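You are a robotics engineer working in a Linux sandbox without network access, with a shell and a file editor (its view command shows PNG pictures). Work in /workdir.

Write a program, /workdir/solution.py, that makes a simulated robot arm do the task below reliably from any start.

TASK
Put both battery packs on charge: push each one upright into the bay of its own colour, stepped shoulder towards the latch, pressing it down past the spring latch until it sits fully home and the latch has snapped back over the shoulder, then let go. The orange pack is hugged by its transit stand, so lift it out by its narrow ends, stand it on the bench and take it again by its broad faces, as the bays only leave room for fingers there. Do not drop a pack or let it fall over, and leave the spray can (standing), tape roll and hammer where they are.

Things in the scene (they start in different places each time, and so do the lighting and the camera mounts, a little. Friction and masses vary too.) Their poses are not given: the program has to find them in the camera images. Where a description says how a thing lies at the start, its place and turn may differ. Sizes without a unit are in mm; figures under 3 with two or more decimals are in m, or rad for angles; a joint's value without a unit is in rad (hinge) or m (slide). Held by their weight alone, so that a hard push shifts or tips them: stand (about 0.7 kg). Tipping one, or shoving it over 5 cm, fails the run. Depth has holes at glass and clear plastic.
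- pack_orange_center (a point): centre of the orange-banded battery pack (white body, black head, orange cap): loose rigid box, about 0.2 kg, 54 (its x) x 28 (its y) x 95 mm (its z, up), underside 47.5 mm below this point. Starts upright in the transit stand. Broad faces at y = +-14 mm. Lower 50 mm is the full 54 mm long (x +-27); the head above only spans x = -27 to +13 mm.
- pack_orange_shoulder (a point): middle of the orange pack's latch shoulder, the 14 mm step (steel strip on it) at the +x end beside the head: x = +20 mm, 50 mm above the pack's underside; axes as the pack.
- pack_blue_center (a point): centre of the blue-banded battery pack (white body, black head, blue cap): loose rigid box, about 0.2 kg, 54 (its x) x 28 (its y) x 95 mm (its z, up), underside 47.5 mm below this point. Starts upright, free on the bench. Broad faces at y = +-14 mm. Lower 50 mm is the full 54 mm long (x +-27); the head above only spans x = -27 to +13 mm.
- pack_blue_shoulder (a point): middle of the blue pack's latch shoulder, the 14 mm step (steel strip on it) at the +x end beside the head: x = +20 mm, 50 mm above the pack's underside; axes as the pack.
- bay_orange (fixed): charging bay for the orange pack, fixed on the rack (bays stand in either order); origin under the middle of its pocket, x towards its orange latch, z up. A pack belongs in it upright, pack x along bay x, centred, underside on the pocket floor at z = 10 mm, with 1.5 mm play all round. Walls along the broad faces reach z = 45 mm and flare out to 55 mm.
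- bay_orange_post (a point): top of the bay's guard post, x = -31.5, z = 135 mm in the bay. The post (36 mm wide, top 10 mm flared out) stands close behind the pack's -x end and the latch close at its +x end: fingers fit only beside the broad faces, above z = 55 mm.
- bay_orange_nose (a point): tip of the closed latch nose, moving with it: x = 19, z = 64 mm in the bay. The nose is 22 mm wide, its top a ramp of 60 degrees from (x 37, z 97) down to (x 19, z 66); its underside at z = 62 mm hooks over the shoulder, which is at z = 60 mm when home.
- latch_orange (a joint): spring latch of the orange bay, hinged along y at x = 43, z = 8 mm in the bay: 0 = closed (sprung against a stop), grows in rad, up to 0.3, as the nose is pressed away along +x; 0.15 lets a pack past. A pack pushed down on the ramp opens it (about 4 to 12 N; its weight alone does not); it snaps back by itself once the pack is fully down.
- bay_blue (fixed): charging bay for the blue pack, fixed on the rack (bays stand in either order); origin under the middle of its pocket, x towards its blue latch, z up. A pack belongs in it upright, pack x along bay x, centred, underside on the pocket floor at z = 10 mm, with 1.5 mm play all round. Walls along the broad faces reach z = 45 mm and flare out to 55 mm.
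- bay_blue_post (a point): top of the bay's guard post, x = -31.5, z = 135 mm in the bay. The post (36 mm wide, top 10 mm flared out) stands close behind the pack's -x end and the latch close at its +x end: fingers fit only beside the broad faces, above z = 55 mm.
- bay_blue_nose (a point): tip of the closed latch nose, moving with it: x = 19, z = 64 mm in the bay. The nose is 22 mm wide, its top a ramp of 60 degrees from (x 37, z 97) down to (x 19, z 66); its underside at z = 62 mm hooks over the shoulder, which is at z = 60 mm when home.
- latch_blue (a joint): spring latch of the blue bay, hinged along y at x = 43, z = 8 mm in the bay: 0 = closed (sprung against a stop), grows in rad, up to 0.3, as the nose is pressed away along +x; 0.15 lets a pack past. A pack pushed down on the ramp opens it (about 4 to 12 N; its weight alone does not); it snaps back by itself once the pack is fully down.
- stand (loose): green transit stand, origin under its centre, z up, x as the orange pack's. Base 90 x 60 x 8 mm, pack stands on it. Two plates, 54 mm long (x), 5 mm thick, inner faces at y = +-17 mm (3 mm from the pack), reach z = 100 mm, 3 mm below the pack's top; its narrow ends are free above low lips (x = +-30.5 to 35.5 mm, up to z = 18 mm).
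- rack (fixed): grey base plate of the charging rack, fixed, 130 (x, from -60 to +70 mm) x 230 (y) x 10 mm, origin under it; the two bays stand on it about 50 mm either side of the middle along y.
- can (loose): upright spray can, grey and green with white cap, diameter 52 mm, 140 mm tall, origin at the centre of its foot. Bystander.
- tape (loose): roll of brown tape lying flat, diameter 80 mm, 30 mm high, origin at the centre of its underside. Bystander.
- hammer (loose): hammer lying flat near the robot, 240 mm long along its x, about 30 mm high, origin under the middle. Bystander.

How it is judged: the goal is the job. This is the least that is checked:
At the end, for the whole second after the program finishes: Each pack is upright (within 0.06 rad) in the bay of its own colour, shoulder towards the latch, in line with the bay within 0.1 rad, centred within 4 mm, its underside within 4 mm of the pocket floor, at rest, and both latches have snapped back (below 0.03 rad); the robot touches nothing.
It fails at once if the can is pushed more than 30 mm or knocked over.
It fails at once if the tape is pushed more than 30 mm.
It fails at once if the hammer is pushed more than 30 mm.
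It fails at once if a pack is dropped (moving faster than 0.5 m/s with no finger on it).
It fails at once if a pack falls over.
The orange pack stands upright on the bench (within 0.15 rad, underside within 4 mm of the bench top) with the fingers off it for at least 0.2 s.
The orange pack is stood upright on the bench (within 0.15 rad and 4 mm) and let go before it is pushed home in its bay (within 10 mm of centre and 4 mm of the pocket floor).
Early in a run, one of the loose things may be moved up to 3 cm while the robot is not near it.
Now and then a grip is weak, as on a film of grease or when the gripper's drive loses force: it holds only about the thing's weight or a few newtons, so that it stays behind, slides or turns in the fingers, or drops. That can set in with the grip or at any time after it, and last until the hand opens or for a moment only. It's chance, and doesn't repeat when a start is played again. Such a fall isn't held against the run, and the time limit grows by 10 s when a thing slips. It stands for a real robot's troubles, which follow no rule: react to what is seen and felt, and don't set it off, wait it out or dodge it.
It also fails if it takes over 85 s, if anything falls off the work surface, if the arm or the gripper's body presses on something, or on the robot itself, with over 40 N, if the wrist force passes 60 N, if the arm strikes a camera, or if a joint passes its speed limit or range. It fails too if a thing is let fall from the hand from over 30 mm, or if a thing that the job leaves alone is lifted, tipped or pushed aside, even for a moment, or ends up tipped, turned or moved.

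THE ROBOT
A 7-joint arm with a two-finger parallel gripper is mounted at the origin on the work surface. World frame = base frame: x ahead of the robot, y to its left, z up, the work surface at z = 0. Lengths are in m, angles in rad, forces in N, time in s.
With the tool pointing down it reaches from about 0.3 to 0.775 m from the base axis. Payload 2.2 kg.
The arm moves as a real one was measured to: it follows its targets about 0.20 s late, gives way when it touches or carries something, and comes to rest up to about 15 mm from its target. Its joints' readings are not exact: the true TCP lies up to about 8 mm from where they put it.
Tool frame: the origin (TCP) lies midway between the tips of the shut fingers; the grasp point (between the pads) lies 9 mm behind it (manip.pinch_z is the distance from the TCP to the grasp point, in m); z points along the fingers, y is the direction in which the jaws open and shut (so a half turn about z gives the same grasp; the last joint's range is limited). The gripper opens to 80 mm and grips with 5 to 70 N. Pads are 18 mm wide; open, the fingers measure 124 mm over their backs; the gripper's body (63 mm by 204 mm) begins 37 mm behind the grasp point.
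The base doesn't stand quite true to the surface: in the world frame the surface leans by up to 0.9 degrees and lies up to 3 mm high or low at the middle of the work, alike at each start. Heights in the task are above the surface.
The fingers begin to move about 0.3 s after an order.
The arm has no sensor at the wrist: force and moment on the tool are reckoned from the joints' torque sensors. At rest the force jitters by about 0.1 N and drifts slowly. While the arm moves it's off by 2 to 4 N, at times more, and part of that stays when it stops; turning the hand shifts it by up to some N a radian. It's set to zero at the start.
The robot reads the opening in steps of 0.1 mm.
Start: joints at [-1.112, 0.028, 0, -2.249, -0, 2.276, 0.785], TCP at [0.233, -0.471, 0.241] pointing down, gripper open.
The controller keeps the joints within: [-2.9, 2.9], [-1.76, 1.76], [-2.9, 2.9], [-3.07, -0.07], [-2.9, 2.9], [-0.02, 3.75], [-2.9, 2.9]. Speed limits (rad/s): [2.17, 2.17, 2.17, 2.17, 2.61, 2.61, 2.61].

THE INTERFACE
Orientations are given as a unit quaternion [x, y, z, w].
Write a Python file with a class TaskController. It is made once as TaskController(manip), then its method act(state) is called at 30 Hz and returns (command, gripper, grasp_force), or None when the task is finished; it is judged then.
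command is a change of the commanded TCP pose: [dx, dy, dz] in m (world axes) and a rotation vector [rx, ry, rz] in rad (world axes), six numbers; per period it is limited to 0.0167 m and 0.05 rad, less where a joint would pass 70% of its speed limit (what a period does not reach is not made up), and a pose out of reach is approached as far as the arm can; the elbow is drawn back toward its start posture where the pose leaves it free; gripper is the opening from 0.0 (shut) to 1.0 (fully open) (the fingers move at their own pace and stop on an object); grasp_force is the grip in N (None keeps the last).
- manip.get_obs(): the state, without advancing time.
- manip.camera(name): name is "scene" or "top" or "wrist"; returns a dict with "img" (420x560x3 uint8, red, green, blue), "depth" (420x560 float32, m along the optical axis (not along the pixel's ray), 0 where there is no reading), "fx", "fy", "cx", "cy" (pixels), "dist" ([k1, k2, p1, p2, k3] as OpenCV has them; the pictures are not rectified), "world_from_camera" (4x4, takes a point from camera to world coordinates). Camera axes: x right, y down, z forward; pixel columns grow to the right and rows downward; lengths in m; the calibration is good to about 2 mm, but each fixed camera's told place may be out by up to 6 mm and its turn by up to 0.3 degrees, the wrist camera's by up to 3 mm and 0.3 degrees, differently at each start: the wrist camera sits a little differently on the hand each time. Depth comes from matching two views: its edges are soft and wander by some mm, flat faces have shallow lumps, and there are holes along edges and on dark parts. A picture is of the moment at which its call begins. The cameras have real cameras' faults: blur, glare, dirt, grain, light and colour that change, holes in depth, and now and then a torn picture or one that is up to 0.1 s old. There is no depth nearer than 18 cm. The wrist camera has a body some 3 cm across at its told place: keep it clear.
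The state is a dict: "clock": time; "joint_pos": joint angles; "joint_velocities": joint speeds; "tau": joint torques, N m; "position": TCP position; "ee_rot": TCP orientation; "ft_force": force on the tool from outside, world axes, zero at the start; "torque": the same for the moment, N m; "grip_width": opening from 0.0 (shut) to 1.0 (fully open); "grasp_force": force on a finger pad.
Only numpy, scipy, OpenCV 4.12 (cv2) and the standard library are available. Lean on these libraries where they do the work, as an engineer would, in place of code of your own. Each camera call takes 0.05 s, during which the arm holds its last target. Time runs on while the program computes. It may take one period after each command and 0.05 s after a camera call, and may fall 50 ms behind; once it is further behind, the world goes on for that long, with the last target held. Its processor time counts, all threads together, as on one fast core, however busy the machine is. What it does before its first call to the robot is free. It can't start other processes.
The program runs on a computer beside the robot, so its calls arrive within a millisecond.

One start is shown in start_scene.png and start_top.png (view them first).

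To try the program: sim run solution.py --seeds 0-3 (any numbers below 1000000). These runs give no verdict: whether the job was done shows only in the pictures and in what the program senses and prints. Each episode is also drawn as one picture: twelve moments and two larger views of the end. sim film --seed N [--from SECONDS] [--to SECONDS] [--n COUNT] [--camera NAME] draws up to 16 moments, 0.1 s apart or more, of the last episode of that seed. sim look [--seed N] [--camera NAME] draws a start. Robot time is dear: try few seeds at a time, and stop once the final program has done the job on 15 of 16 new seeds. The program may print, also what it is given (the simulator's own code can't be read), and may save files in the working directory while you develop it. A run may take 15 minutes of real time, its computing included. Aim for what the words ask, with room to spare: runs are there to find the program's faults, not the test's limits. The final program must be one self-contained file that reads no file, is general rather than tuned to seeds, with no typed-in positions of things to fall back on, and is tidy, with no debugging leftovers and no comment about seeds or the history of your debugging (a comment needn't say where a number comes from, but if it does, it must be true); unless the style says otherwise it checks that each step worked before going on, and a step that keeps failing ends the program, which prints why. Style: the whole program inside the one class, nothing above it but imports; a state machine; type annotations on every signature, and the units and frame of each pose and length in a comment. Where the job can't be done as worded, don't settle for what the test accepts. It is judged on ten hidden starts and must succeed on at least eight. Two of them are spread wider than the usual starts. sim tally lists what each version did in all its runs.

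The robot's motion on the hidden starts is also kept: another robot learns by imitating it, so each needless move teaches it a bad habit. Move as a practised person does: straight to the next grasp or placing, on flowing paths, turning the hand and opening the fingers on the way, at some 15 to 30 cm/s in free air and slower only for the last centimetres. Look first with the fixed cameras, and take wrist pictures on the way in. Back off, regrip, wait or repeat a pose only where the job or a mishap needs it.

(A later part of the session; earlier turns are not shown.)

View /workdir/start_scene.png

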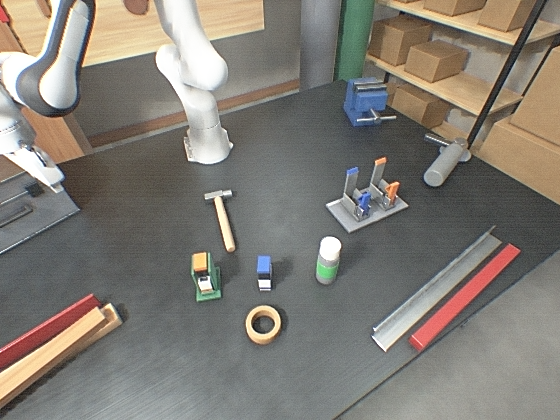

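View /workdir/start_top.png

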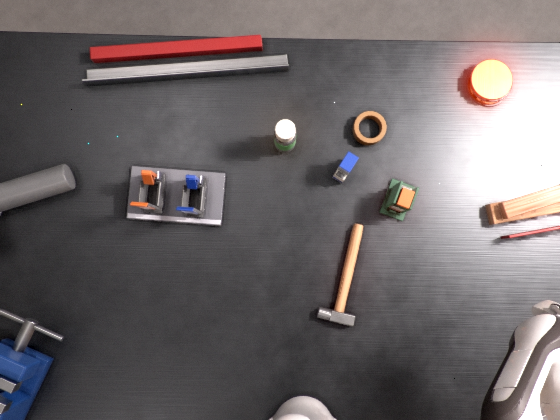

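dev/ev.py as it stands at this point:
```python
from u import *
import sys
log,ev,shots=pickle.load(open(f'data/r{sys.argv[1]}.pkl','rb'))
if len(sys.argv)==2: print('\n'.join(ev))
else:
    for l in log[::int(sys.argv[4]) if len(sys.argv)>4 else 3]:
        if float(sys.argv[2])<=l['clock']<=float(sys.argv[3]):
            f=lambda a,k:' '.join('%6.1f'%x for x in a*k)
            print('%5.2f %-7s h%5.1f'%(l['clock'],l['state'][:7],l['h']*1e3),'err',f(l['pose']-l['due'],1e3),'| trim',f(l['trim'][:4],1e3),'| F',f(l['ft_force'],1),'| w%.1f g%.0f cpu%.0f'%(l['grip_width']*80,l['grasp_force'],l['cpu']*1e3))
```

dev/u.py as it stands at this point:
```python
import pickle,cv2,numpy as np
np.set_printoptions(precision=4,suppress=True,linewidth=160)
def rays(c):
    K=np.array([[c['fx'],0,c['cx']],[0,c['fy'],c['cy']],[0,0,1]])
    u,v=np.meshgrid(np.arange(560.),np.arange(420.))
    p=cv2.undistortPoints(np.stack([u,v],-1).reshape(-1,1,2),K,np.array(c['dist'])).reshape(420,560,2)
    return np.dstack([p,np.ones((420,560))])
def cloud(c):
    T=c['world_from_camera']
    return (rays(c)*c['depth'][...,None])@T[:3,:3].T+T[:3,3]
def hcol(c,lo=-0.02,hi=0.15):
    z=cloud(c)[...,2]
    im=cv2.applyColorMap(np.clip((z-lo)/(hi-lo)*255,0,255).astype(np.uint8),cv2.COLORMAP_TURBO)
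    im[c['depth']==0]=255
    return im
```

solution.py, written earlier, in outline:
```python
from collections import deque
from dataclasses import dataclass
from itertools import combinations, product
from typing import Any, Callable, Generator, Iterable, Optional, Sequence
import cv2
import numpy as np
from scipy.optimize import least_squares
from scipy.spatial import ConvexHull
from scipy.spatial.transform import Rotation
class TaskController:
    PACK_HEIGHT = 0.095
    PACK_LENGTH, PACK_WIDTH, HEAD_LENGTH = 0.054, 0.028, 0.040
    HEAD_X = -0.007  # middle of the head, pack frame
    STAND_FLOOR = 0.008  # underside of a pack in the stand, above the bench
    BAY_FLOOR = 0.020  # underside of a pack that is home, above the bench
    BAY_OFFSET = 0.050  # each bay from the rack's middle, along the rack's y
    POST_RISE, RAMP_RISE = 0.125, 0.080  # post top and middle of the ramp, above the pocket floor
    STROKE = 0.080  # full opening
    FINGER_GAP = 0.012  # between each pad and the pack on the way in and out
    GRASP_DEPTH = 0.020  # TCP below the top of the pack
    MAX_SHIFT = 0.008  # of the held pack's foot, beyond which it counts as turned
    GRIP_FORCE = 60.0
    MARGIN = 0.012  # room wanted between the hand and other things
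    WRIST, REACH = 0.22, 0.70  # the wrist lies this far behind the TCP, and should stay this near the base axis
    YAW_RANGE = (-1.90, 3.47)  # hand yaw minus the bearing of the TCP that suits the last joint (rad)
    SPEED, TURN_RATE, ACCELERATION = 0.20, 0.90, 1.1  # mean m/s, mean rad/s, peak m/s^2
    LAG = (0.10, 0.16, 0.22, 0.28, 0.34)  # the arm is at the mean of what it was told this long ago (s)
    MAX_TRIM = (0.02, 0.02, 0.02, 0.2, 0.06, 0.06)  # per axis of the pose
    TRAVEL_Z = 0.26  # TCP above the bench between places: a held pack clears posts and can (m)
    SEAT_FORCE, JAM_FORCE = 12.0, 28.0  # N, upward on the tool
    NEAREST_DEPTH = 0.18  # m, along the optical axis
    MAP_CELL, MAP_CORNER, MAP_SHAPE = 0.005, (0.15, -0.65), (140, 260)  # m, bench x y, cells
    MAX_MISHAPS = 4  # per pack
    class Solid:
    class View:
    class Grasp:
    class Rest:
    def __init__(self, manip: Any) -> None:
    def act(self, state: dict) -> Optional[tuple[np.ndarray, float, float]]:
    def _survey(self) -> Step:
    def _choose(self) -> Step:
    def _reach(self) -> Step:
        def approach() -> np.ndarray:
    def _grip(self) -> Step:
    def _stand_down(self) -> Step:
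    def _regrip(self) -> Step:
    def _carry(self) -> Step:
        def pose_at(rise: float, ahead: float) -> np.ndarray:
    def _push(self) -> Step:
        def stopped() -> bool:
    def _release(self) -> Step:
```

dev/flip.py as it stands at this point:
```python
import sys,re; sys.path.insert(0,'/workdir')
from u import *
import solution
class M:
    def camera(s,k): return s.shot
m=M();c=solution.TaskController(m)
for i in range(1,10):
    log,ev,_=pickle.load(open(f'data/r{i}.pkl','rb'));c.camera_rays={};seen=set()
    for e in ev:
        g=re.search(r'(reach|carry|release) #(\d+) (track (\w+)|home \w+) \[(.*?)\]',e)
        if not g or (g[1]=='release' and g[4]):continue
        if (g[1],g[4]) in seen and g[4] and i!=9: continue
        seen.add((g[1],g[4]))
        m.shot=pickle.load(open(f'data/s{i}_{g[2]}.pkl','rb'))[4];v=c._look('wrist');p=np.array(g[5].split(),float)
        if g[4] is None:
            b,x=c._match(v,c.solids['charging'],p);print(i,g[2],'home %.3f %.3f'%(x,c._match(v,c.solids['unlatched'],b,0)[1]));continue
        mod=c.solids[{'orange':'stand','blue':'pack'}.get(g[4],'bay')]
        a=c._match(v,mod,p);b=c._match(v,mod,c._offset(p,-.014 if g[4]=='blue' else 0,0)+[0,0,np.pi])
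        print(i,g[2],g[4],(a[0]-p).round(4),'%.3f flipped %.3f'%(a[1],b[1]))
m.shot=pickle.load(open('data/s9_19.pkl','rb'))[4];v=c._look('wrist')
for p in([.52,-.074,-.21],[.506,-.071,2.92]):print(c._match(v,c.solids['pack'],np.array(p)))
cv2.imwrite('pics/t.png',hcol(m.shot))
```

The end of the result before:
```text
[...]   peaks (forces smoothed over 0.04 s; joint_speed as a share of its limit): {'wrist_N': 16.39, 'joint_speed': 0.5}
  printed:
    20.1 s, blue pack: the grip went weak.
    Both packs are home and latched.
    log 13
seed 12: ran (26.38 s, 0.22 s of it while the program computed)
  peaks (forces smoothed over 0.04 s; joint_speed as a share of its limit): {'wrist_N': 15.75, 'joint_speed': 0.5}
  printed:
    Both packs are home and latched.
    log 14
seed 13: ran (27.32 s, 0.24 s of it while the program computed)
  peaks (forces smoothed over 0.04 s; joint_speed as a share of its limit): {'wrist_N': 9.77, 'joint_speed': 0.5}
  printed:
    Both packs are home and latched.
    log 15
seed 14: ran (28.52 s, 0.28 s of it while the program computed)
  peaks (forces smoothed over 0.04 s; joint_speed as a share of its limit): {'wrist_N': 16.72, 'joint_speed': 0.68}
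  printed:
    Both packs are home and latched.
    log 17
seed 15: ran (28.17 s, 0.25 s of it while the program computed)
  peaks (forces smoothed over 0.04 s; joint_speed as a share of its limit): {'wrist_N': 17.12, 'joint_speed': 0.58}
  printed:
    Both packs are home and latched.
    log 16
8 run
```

```bash
cd /workdir; python3 dev/ev.py 13 | tail -32; python3 dev/ev.py 13 19.6 24.5 4; cat > dev/prof2.py <<'E'
from u import *
import sys
rows=[]
for i in sys.argv[1:]:
    log,ev,_=pickle.load(open(f'data/r{i}.pkl','rb'))
    t=np.array([l['clock'] for l in log]);P=np.array([l['pose'] for l in log]);v=np.gradient(P,t,axis=0)
    im=np.full((260,1800,3),255,np.uint8);k=1800/max(34,t[-1])
    for y in(.1,.2,.3):cv2.line(im,(0,int(250-y*700)),(1800,int(250-y*700)),(220,)*3)
    for a,c in((P[:,2],(255,0,0)),(np.linalg.norm(v[:,:3],axis=1),(0,0,255)),(np.abs(v[:,3])/10,(0,160,0))):
        cv2.polylines(im,[np.c_[t*k,250-a*700].astype(np.int32)],False,c,1,cv2.LINE_AA)
    last=None
    for l in log:
        if l['state']!=last: last=l['state'];x=int(l['clock']*k);cv2.line(im,(x,0),(x,260),(170,)*3);cv2.putText(im,last[:5],(x+2,12),0,.4,(0,0,0))
    rows.append(im)
cv2.imwrite('pics/v.png',np.vstack(rows))
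E
python3 dev/prof2.py 10 11 13 14 17; sim tally | tail -2
```

View /workdir/pics/v.png

```text
11.68 carry      shift [ 0.8438 -0.9561  0.    ]
11.82 carry #12 track bay_orange [ 0.4945  0.2707 -0.2542] 0.074 lvl 0.0059 h 0.2407
11.82 carry      shift [ 0.8656 -0.9607  0.    ]
12.88 push -> orange True [0.075 0.    0.   ]
14.74 release -> orange True [0.075 0.    0.   ]
15.29 release #13 track can [ 0.6553  0.0243 -1.9381] 0.0876 lvl -0.0048 h 0.0936
15.32 release #13 track blue [ 0.5335 -0.0836  2.7159] 0.0864 lvl -0.0036 h 0.0936
15.99 release #14 home True [ 0.4948  0.271  -0.25  ] 0.0438 0.1227 0.115
15.99 choose -> blue True [0.075  3.1416 0.    ]
16.07 reach -> blue True [0.075  3.1416 0.    ]
17.44 reach #15 track blue [ 0.5474 -0.0843  2.7247] 0.1257 lvl 0.0082 h 0.2353
17.59 reach #16 track blue [ 0.5461 -0.0852  2.713 ] 0.1311 lvl 0.0079 h 0.2361
17.74 reach #17 track blue [ 0.5448 -0.086   2.7346] 0.1364 lvl 0.0076 h 0.2349
17.89 reach #18 track blue [ 0.5448 -0.086   2.7346] 0.1316 lvl 0.0073 h 0.2259
18.04 reach #19 track blue [ 0.5446 -0.086   2.7203] 0.1159 lvl 0.007 h 0.2062
19.26 grip -> blue True [0.075  3.1416 0.    ]
19.86 carry -> blue True [0.075  3.1416 0.    ]
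20.06 put_back -> blue True [0.075  3.1416 0.    ]
22.19 grip -> blue True [0.075  3.1416 0.    ]
22.79 carry -> blue True [0.075  3.1416 0.    ]
26.36 carry #20 track bay_blue [ 0.4798  0.1683 -0.2504] 0.0499 lvl 0.0059 h 0.2651
26.36 carry      shift [-1.9045  0.4301  0.    ]
26.51 carry #21 track bay_blue [ 0.4803  0.169  -0.2811] 0.0587 lvl 0.0061 h 0.2618
26.51 carry      shift [-1.9045  0.4301  0.    ]
26.66 carry #22 track bay_blue [ 0.48    0.1697 -0.2657] 0.0411 lvl 0.0062 h 0.2607
26.66 carry      shift [-2.4256  1.3771  0.    ]
26.81 carry #23 track bay_blue [ 0.4801  0.1704 -0.2675] 0.05 lvl 0.0063 h 0.2565
26.81 carry      shift [-1.9045  0.4301  0.    ]
27.59 push -> blue True [0.075  3.1416 0.    ]
29.16 release -> blue True [0.075  3.1416 0.    ]
30.43 release #24 home True [ 0.4797  0.1709 -0.2652] 0.0673 0.1518 0.1147
30.43 done -> blue True [0.075  3.1416 0.    ]
19.62 grip    h 74.7 err    0.2    0.1   -0.0   -0.4    0.5    1.7 | trim    4.4   -0.4    1.9    6.4 | F    2.3    0.8    1.4 | w48.6 g0 cpu0
19.76 grip    h 75.1 err    0.5    0.1    0.2   -0.5    0.2    2.3 | trim    4.0   -0.5    1.8    6.8 | F    2.0    0.3    1.1 | w36.4 g0 cpu2
19.89 carry   h 75.2 err    0.5    0.3    0.1   -0.5    0.4    2.9 | trim    3.6   -0.7    1.7    7.2 | F    2.0   -0.3    1.0 | w27.5 g60 cpu4
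20.02 carry   h 75.2 err    0.5    0.1   -0.0   -0.8    0.4    3.0 | trim    3.3   -0.8    1.7    7.7 | F    1.6   -0.1    2.7 | w27.5 g60 cpu5
20.16 put_bac h 76.1 err    0.3    0.2   -4.5   -0.5    2.5    2.6 | trim    3.0   -0.9    2.2    8.2 | F    2.4   -0.2   -1.7 | w27.7 g13 cpu0
20.29 put_bac h 81.8 err    0.4    0.3   -5.3    1.7    3.3    2.2 | trim    2.7   -1.1    3.4    7.5 | F    2.1    1.1   -3.0 | w27.5 g60 cpu0
20.43 put_bac h 86.9 err    0.9    0.1   -4.8    3.2    1.3    2.3 | trim    2.1   -1.3    4.9    5.4 | F    1.8   -0.1   -3.7 | w27.5 g60 cpu2
20.56 put_bac h 89.3 err    0.9   -0.2   -3.6    4.2    0.8    1.6 | trim    1.4   -1.2    4.9    2.3 | F    1.1   -0.1   -3.0 | w27.5 g60 cpu2
20.69 put_bac h 89.5 err    0.8   -0.3   -2.6    4.1    1.2    1.7 | trim    0.7   -1.0    4.9   -1.1 | F    1.2   -0.0   -3.0 | w27.5 g60 cpu1
20.82 put_bac h 88.2 err    0.6   -0.3   -0.3    2.6    0.4    1.6 | trim    0.2   -0.8    4.9   -3.6 | F    1.0   -0.1   -1.9 | w27.5 g60 cpu0
20.96 put_bac h 84.4 err    0.1   -0.1    1.3    1.6    0.3    0.7 | trim   -0.1   -0.6    4.9   -5.2 | F    0.4    0.2   -1.5 | w27.5 g60 cpu1
21.09 put_bac h 79.2 err   -0.2    0.0    0.7    1.0    0.5    0.0 | trim    0.0   -0.6    4.9   -6.1 | F   -0.0    0.9   -0.8 | w27.5 g60 cpu0
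21.23 put_bac h 76.9 err    0.6   -0.2    3.3    1.0   -2.9    1.0 | trim    0.1   -0.6    4.9   -6.3 | F    0.1    1.1    4.1 | w27.5 g60 cpu0
21.36 put_bac h 76.9 err    0.6   -0.2    3.4    1.6   -2.8    1.0 | trim    0.1   -0.6    4.9   -6.3 | F    0.2    1.3    3.9 | w27.5 g60 cpu0
21.49 put_bac h 76.9 err    0.6   -0.2    1.7    1.3   -2.9    0.8 | trim    0.1   -0.6    4.9   -6.3 | F    0.9    1.2    1.7 | w28.7 g0 cpu1
21.62 put_bac h 76.9 err    0.5   -0.1    0.1    0.6   -2.3    0.4 | trim   -0.1   -0.6    4.9   -6.6 | F    0.6    1.3    1.8 | w39.9 g0 cpu0
21.76 put_bac h 76.9 err    0.3   -0.1    0.1    0.3   -1.3    0.2 | trim   -0.4   -0.5    4.8   -6.9 | F    0.6    1.4    1.8 | w50.6 g0 cpu3
21.89 put_bac h 76.9 err    0.3   -0.0    0.4    0.0   -1.2    0.3 | trim   -0.7   -0.5    4.6   -7.0 | F    0.5    1.4    1.7 | w51.8 g0 cpu0
22.02 put_bac h 76.8 err    0.3   -0.0    0.7    0.1   -1.3    0.4 | trim   -0.9   -0.4    4.1   -7.0 | F    0.4    1.4    1.8 | w52.0 g0 cpu1
22.16 put_bac h 76.8 err    0.3   -0.0    0.8    0.2   -1.3    0.4 | trim   -1.1   -0.4    3.5   -7.2 | F    0.5    1.3    1.7 | w52.0 g0 cpu2
22.29 grip    h 76.8 err    0.2   -0.0    0.7    0.0   -1.2    0.4 | trim   -1.3   -0.4    2.9   -7.2 | F    0.6    1.4    1.7 | w52.0 g0 cpu1
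22.43 grip    h 76.7 err    0.2   -0.0    0.7   -0.0   -1.2    0.4 | trim   -1.5   -0.4    2.3   -7.2 | F    0.7    1.3    1.8 | w52.0 g0 cpu0
22.56 grip    h 76.7 err    0.2   -0.0    0.7   -0.0   -1.1    0.4 | trim   -1.6   -0.4    1.8   -7.2 | F    0.7    1.4    1.7 | w48.6 g0 cpu2
22.69 grip    h 76.6 err    0.2   -0.0    0.7   -0.0   -1.1    0.4 | trim   -1.8   -0.4    1.2   -7.2 | F    0.8    1.3    1.8 | w36.4 g0 cpu0
22.82 carry   h 76.4 err    0.2   -0.0    0.5    0.0   -0.9    0.3 | trim   -2.0   -0.3    0.8   -7.2 | F    0.8    1.5    2.8 | w27.5 g60 cpu4
22.96 carry   h 76.4 err    0.2   -0.0    0.2    0.1   -0.9    0.4 | trim   -2.1   -0.3    0.4   -7.2 | F    0.7    1.4    4.1 | w27.5 g60 cpu7
23.09 carry   h 76.9 err   -0.7    0.1   -3.2    0.3    3.5   -1.0 | trim   -1.9   -0.3    0.6   -7.4 | F    1.6    0.8   -1.6 | w27.5 g60 cpu7
23.23 carry   h 84.7 err   -1.3    0.3  -11.9    0.5    8.4   -2.4 | trim   -0.9   -0.6    1.0   -7.7 | F    0.6    0.1   -3.1 | w27.5 g60 cpu4
23.36 carry   h109.0 err    0.5    0.2  -14.7    0.6    6.1   -0.9 | trim   -0.6   -0.8    1.3   -8.1 | F    1.0    1.3   -3.5 | w27.5 g60 cpu0
23.49 carry   h146.3 err    2.0    0.1  -11.3    0.2    2.1    1.3 | trim   -1.9   -0.9    1.5   -8.4 | F    1.4    0.4   -2.8 | w27.5 g60 cpu0
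23.62 carry   h186.9 err    1.6    0.2   -6.0   -4.3   -0.4    1.9 | trim   -3.1   -1.1    1.6   -7.8 | F    1.6    0.4   -2.0 | w27.5 g60 cpu1
23.76 carry   h222.4 err   -0.1    1.1   -1.1   -9.0   -1.8    1.2 | trim   -3.5   -1.5    1.7   -4.5 | F    1.0   -0.1   -0.8 | w27.5 g60 cpu0
23.89 carry   h247.0 err   -1.5    1.3   -0.1  -13.5   -2.6    1.8 | trim   -3.0   -2.1    1.7   -2.1 | F    1.2   -1.0   -1.7 | w27.5 g60 cpu0
24.02 carry   h257.7 err   -1.6    1.0   -0.1   -8.1   -2.1    0.9 | trim   -2.3   -2.6    1.7   -0.5 | F    1.3   -0.3   -1.0 | w27.5 g60 cpu0
24.16 carry   h258.3 err   -0.2   -0.4   -1.4  -12.7    0.1   -0.5 | trim   -2.0   -2.6    2.4    0.5 | F    2.4   -0.8   -1.5 | w27.5 g60 cpu0
24.29 carry   h256.1 err    0.4   -0.9   -2.4   -5.5    2.5   -1.1 | trim   -2.1   -2.4    4.0    1.2 | F    1.7   -0.3   -0.9 | w27.5 g60 cpu2
24.43 carry   h255.0 err    1.6   -2.0   -2.7  -10.5    3.4   -1.5 | trim   -2.3   -2.0    6.0    1.8 | F    1.9   -0.7   -1.0 | w27.5 g60 cpu0
version 9, dev/logged.py: 8 runs, on seeds 8-15; peak wrist force 17 N, highest fall 0 mm, largest shift of a thing to be left alone 3 mm
The program as it stands hasn't run.
```

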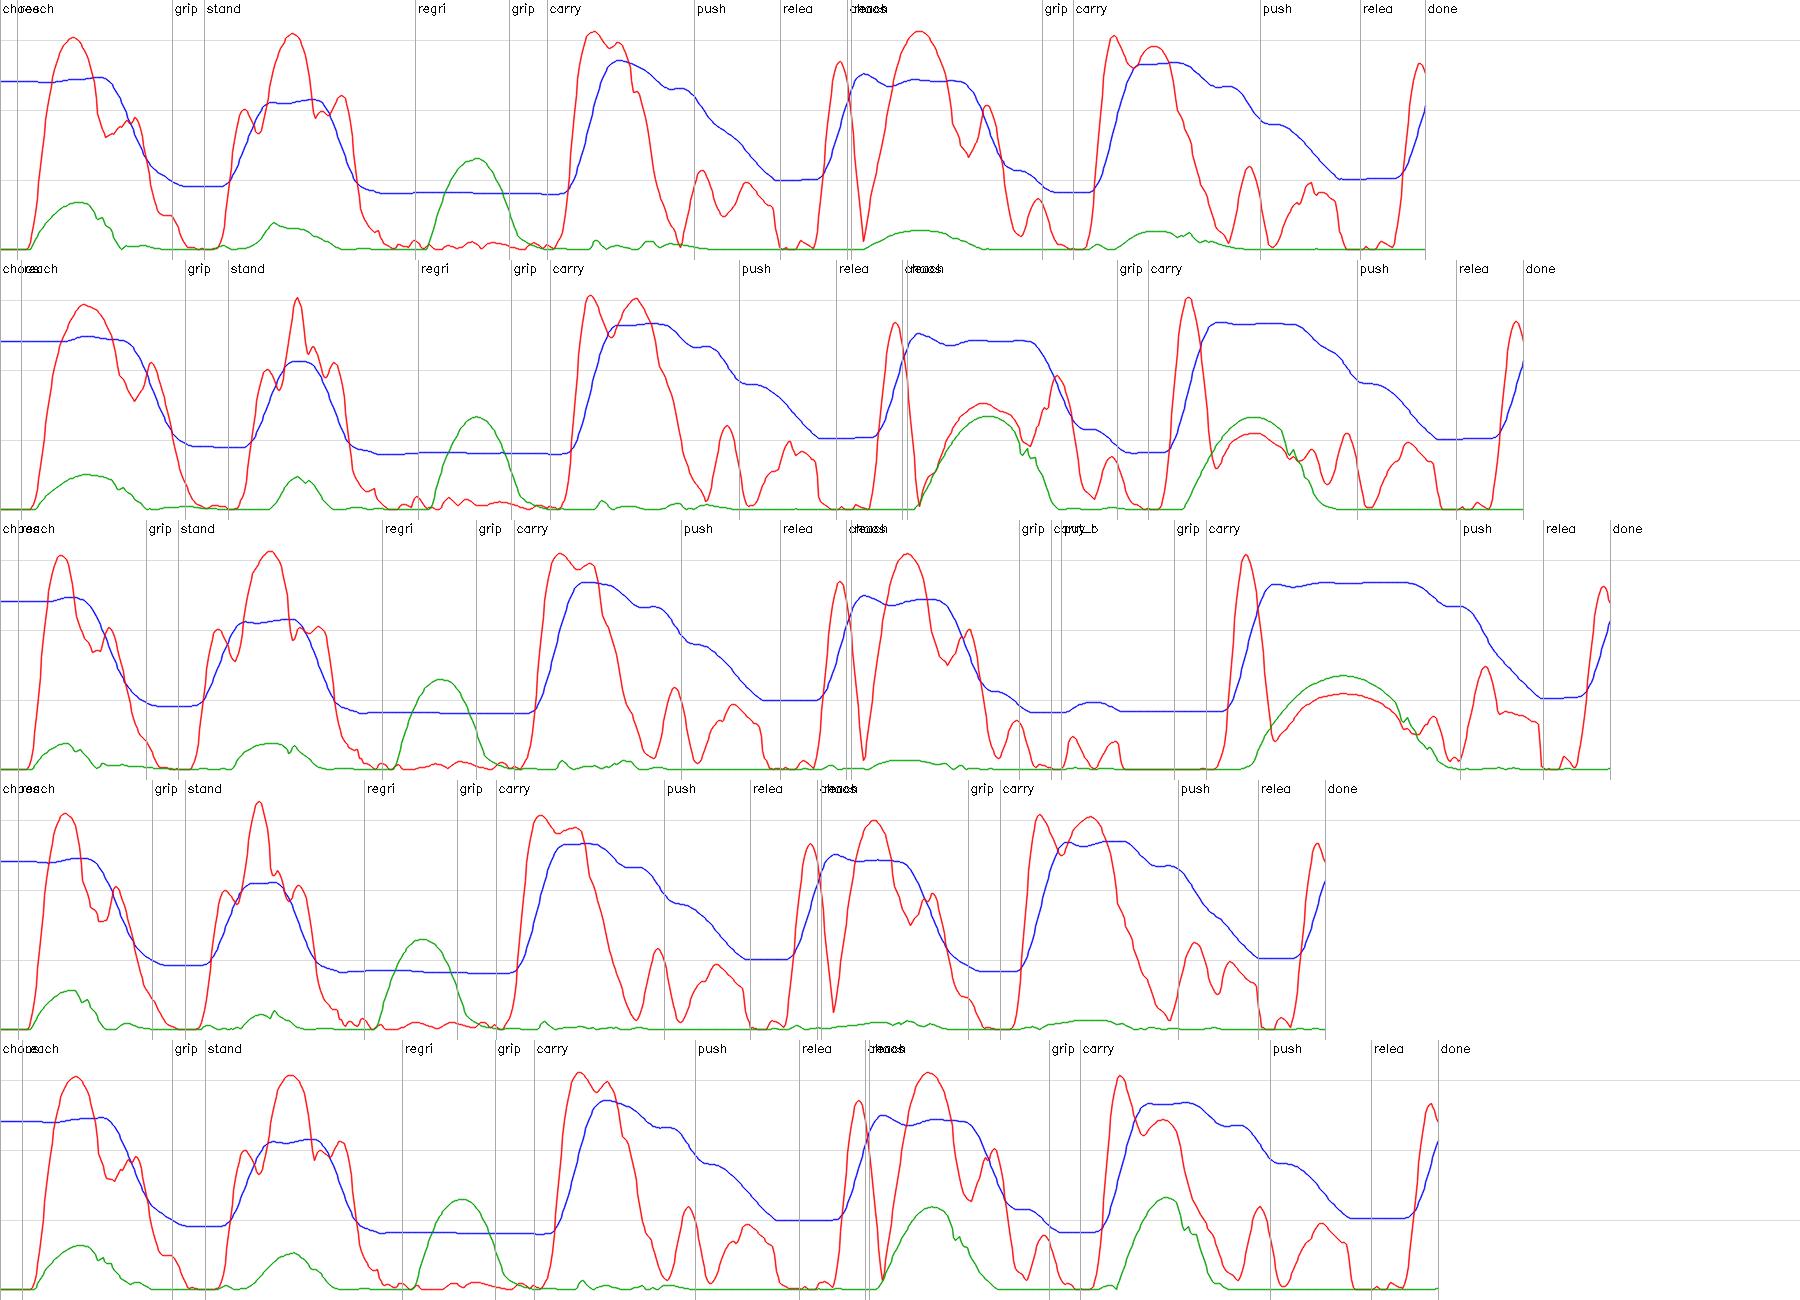

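```bash
cd /workdir; cat > dev/lift.py <<'E'
import sys,re; sys.path.insert(0,'/workdir')
from u import *
import solution,glob
T=solution.TaskController
class M:
    def camera(s,k): return s.shot
m=M();c=T(m)
for i in sys.argv[1:]:
    log,ev,_=pickle.load(open(f'data/r{i}.pkl','rb'));c.camera_rays={}
    k=next(j for j,l in enumerate(log) if l['state']=='stand_down');F0=T._matrix(log[k]['pose']);out=[];nxt=0
    for l in log[k:]:
        F=np.linalg.inv(F0)@T._matrix(l['pose']);up=-F[2,3]
        if up>.11:break
        if up>=nxt:
            nxt+=.015;b=T._apply(F,np.array([0,0,.075]));out.append('%.1f/%.1f'%(b[0]*1e3,b[1]*1e3))
    sh=sorted(glob.glob(f'data/s{i}_*.pkl'),key=lambda f:int(re.findall(r'\d+',f)[1]));sh=[pickle.load(open(f,'rb')) for f in sh]
    tops=[s for s in sh if s[0]=='top'];p=np.array(re.search(r'track orange \[(.*?)\]',' '.join(ev))[1].split(),float)
    m.shot=tops[0][4];a=c._match(c._look('top'),c.solids['stand'],p)[0]
    m.shot=tops[-1][4];b=c._match(c._look('top'),c.solids['plates'],a)[0]
    print(i,*out,'| g',min(round(l['grasp_force']) for l in log[k:k+40]),'stand moved',((b-a)*1e3).round(1))
E
python3 dev/lift.py 10 11 12 13 14 15 16 17
```

```text
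10 0.0/0.0 -0.6/0.8 0.1/-0.8 0.7/-2.0 0.7/-2.2 0.1/-1.7 -3.0/-0.4 -8.0/0.5 | g 60 stand moved [  0.8   1.7 -34.6]
11 0.0/0.0 -1.8/1.7 -1.5/0.9 -1.2/0.6 -0.9/0.8 -1.2/1.3 -2.0/2.0 -8.2/4.2 | g 60 stand moved [ 0.5  0.6 19.2]
12 -0.0/0.0 -0.8/-0.2 -0.6/-1.6 -0.4/-2.3 -0.2/-2.4 -0.6/-1.8 -2.1/-0.9 -7.7/2.5 | g 60 stand moved [  0.8   0.3 -50.4]
13 -0.0/-0.0 0.1/0.8 1.4/0.0 2.0/-0.4 1.9/-0.7 0.9/-0.8 -1.0/-1.4 -6.6/-3.7 | g 60 stand moved [ 1.3 -0.2 79.8]
14 -0.0/0.0 0.1/1.1 1.5/-0.6 2.2/-1.5 2.3/-1.9 0.1/-1.9 -3.5/-2.6 -15.2/-3.6 | g 60 stand moved [ 1.3  1.8 30.2]
15 0.0/-0.0 1.1/0.2 2.5/-1.0 3.2/-1.7 3.4/-2.1 2.3/-2.0 -0.4/-2.4 -8.3/-4.7 | g 60 stand moved [  1.1   0.9 -40.3]
16 0.0/-0.0 0.8/0.0 -0.1/1.3 -0.5/1.9 -0.7/2.1 0.3/1.7 2.3/1.7 11.6/1.7 | g 60 stand moved [-0.7 -0.  28.5]
17 0.0/-0.0 0.2/0.3 0.9/-1.3 1.2/-2.1 1.3/-2.4 0.6/-1.8 -1.2/-0.9 -7.4/1.1 | g 60 stand moved [ -0.6   0.3 -88.3]
```

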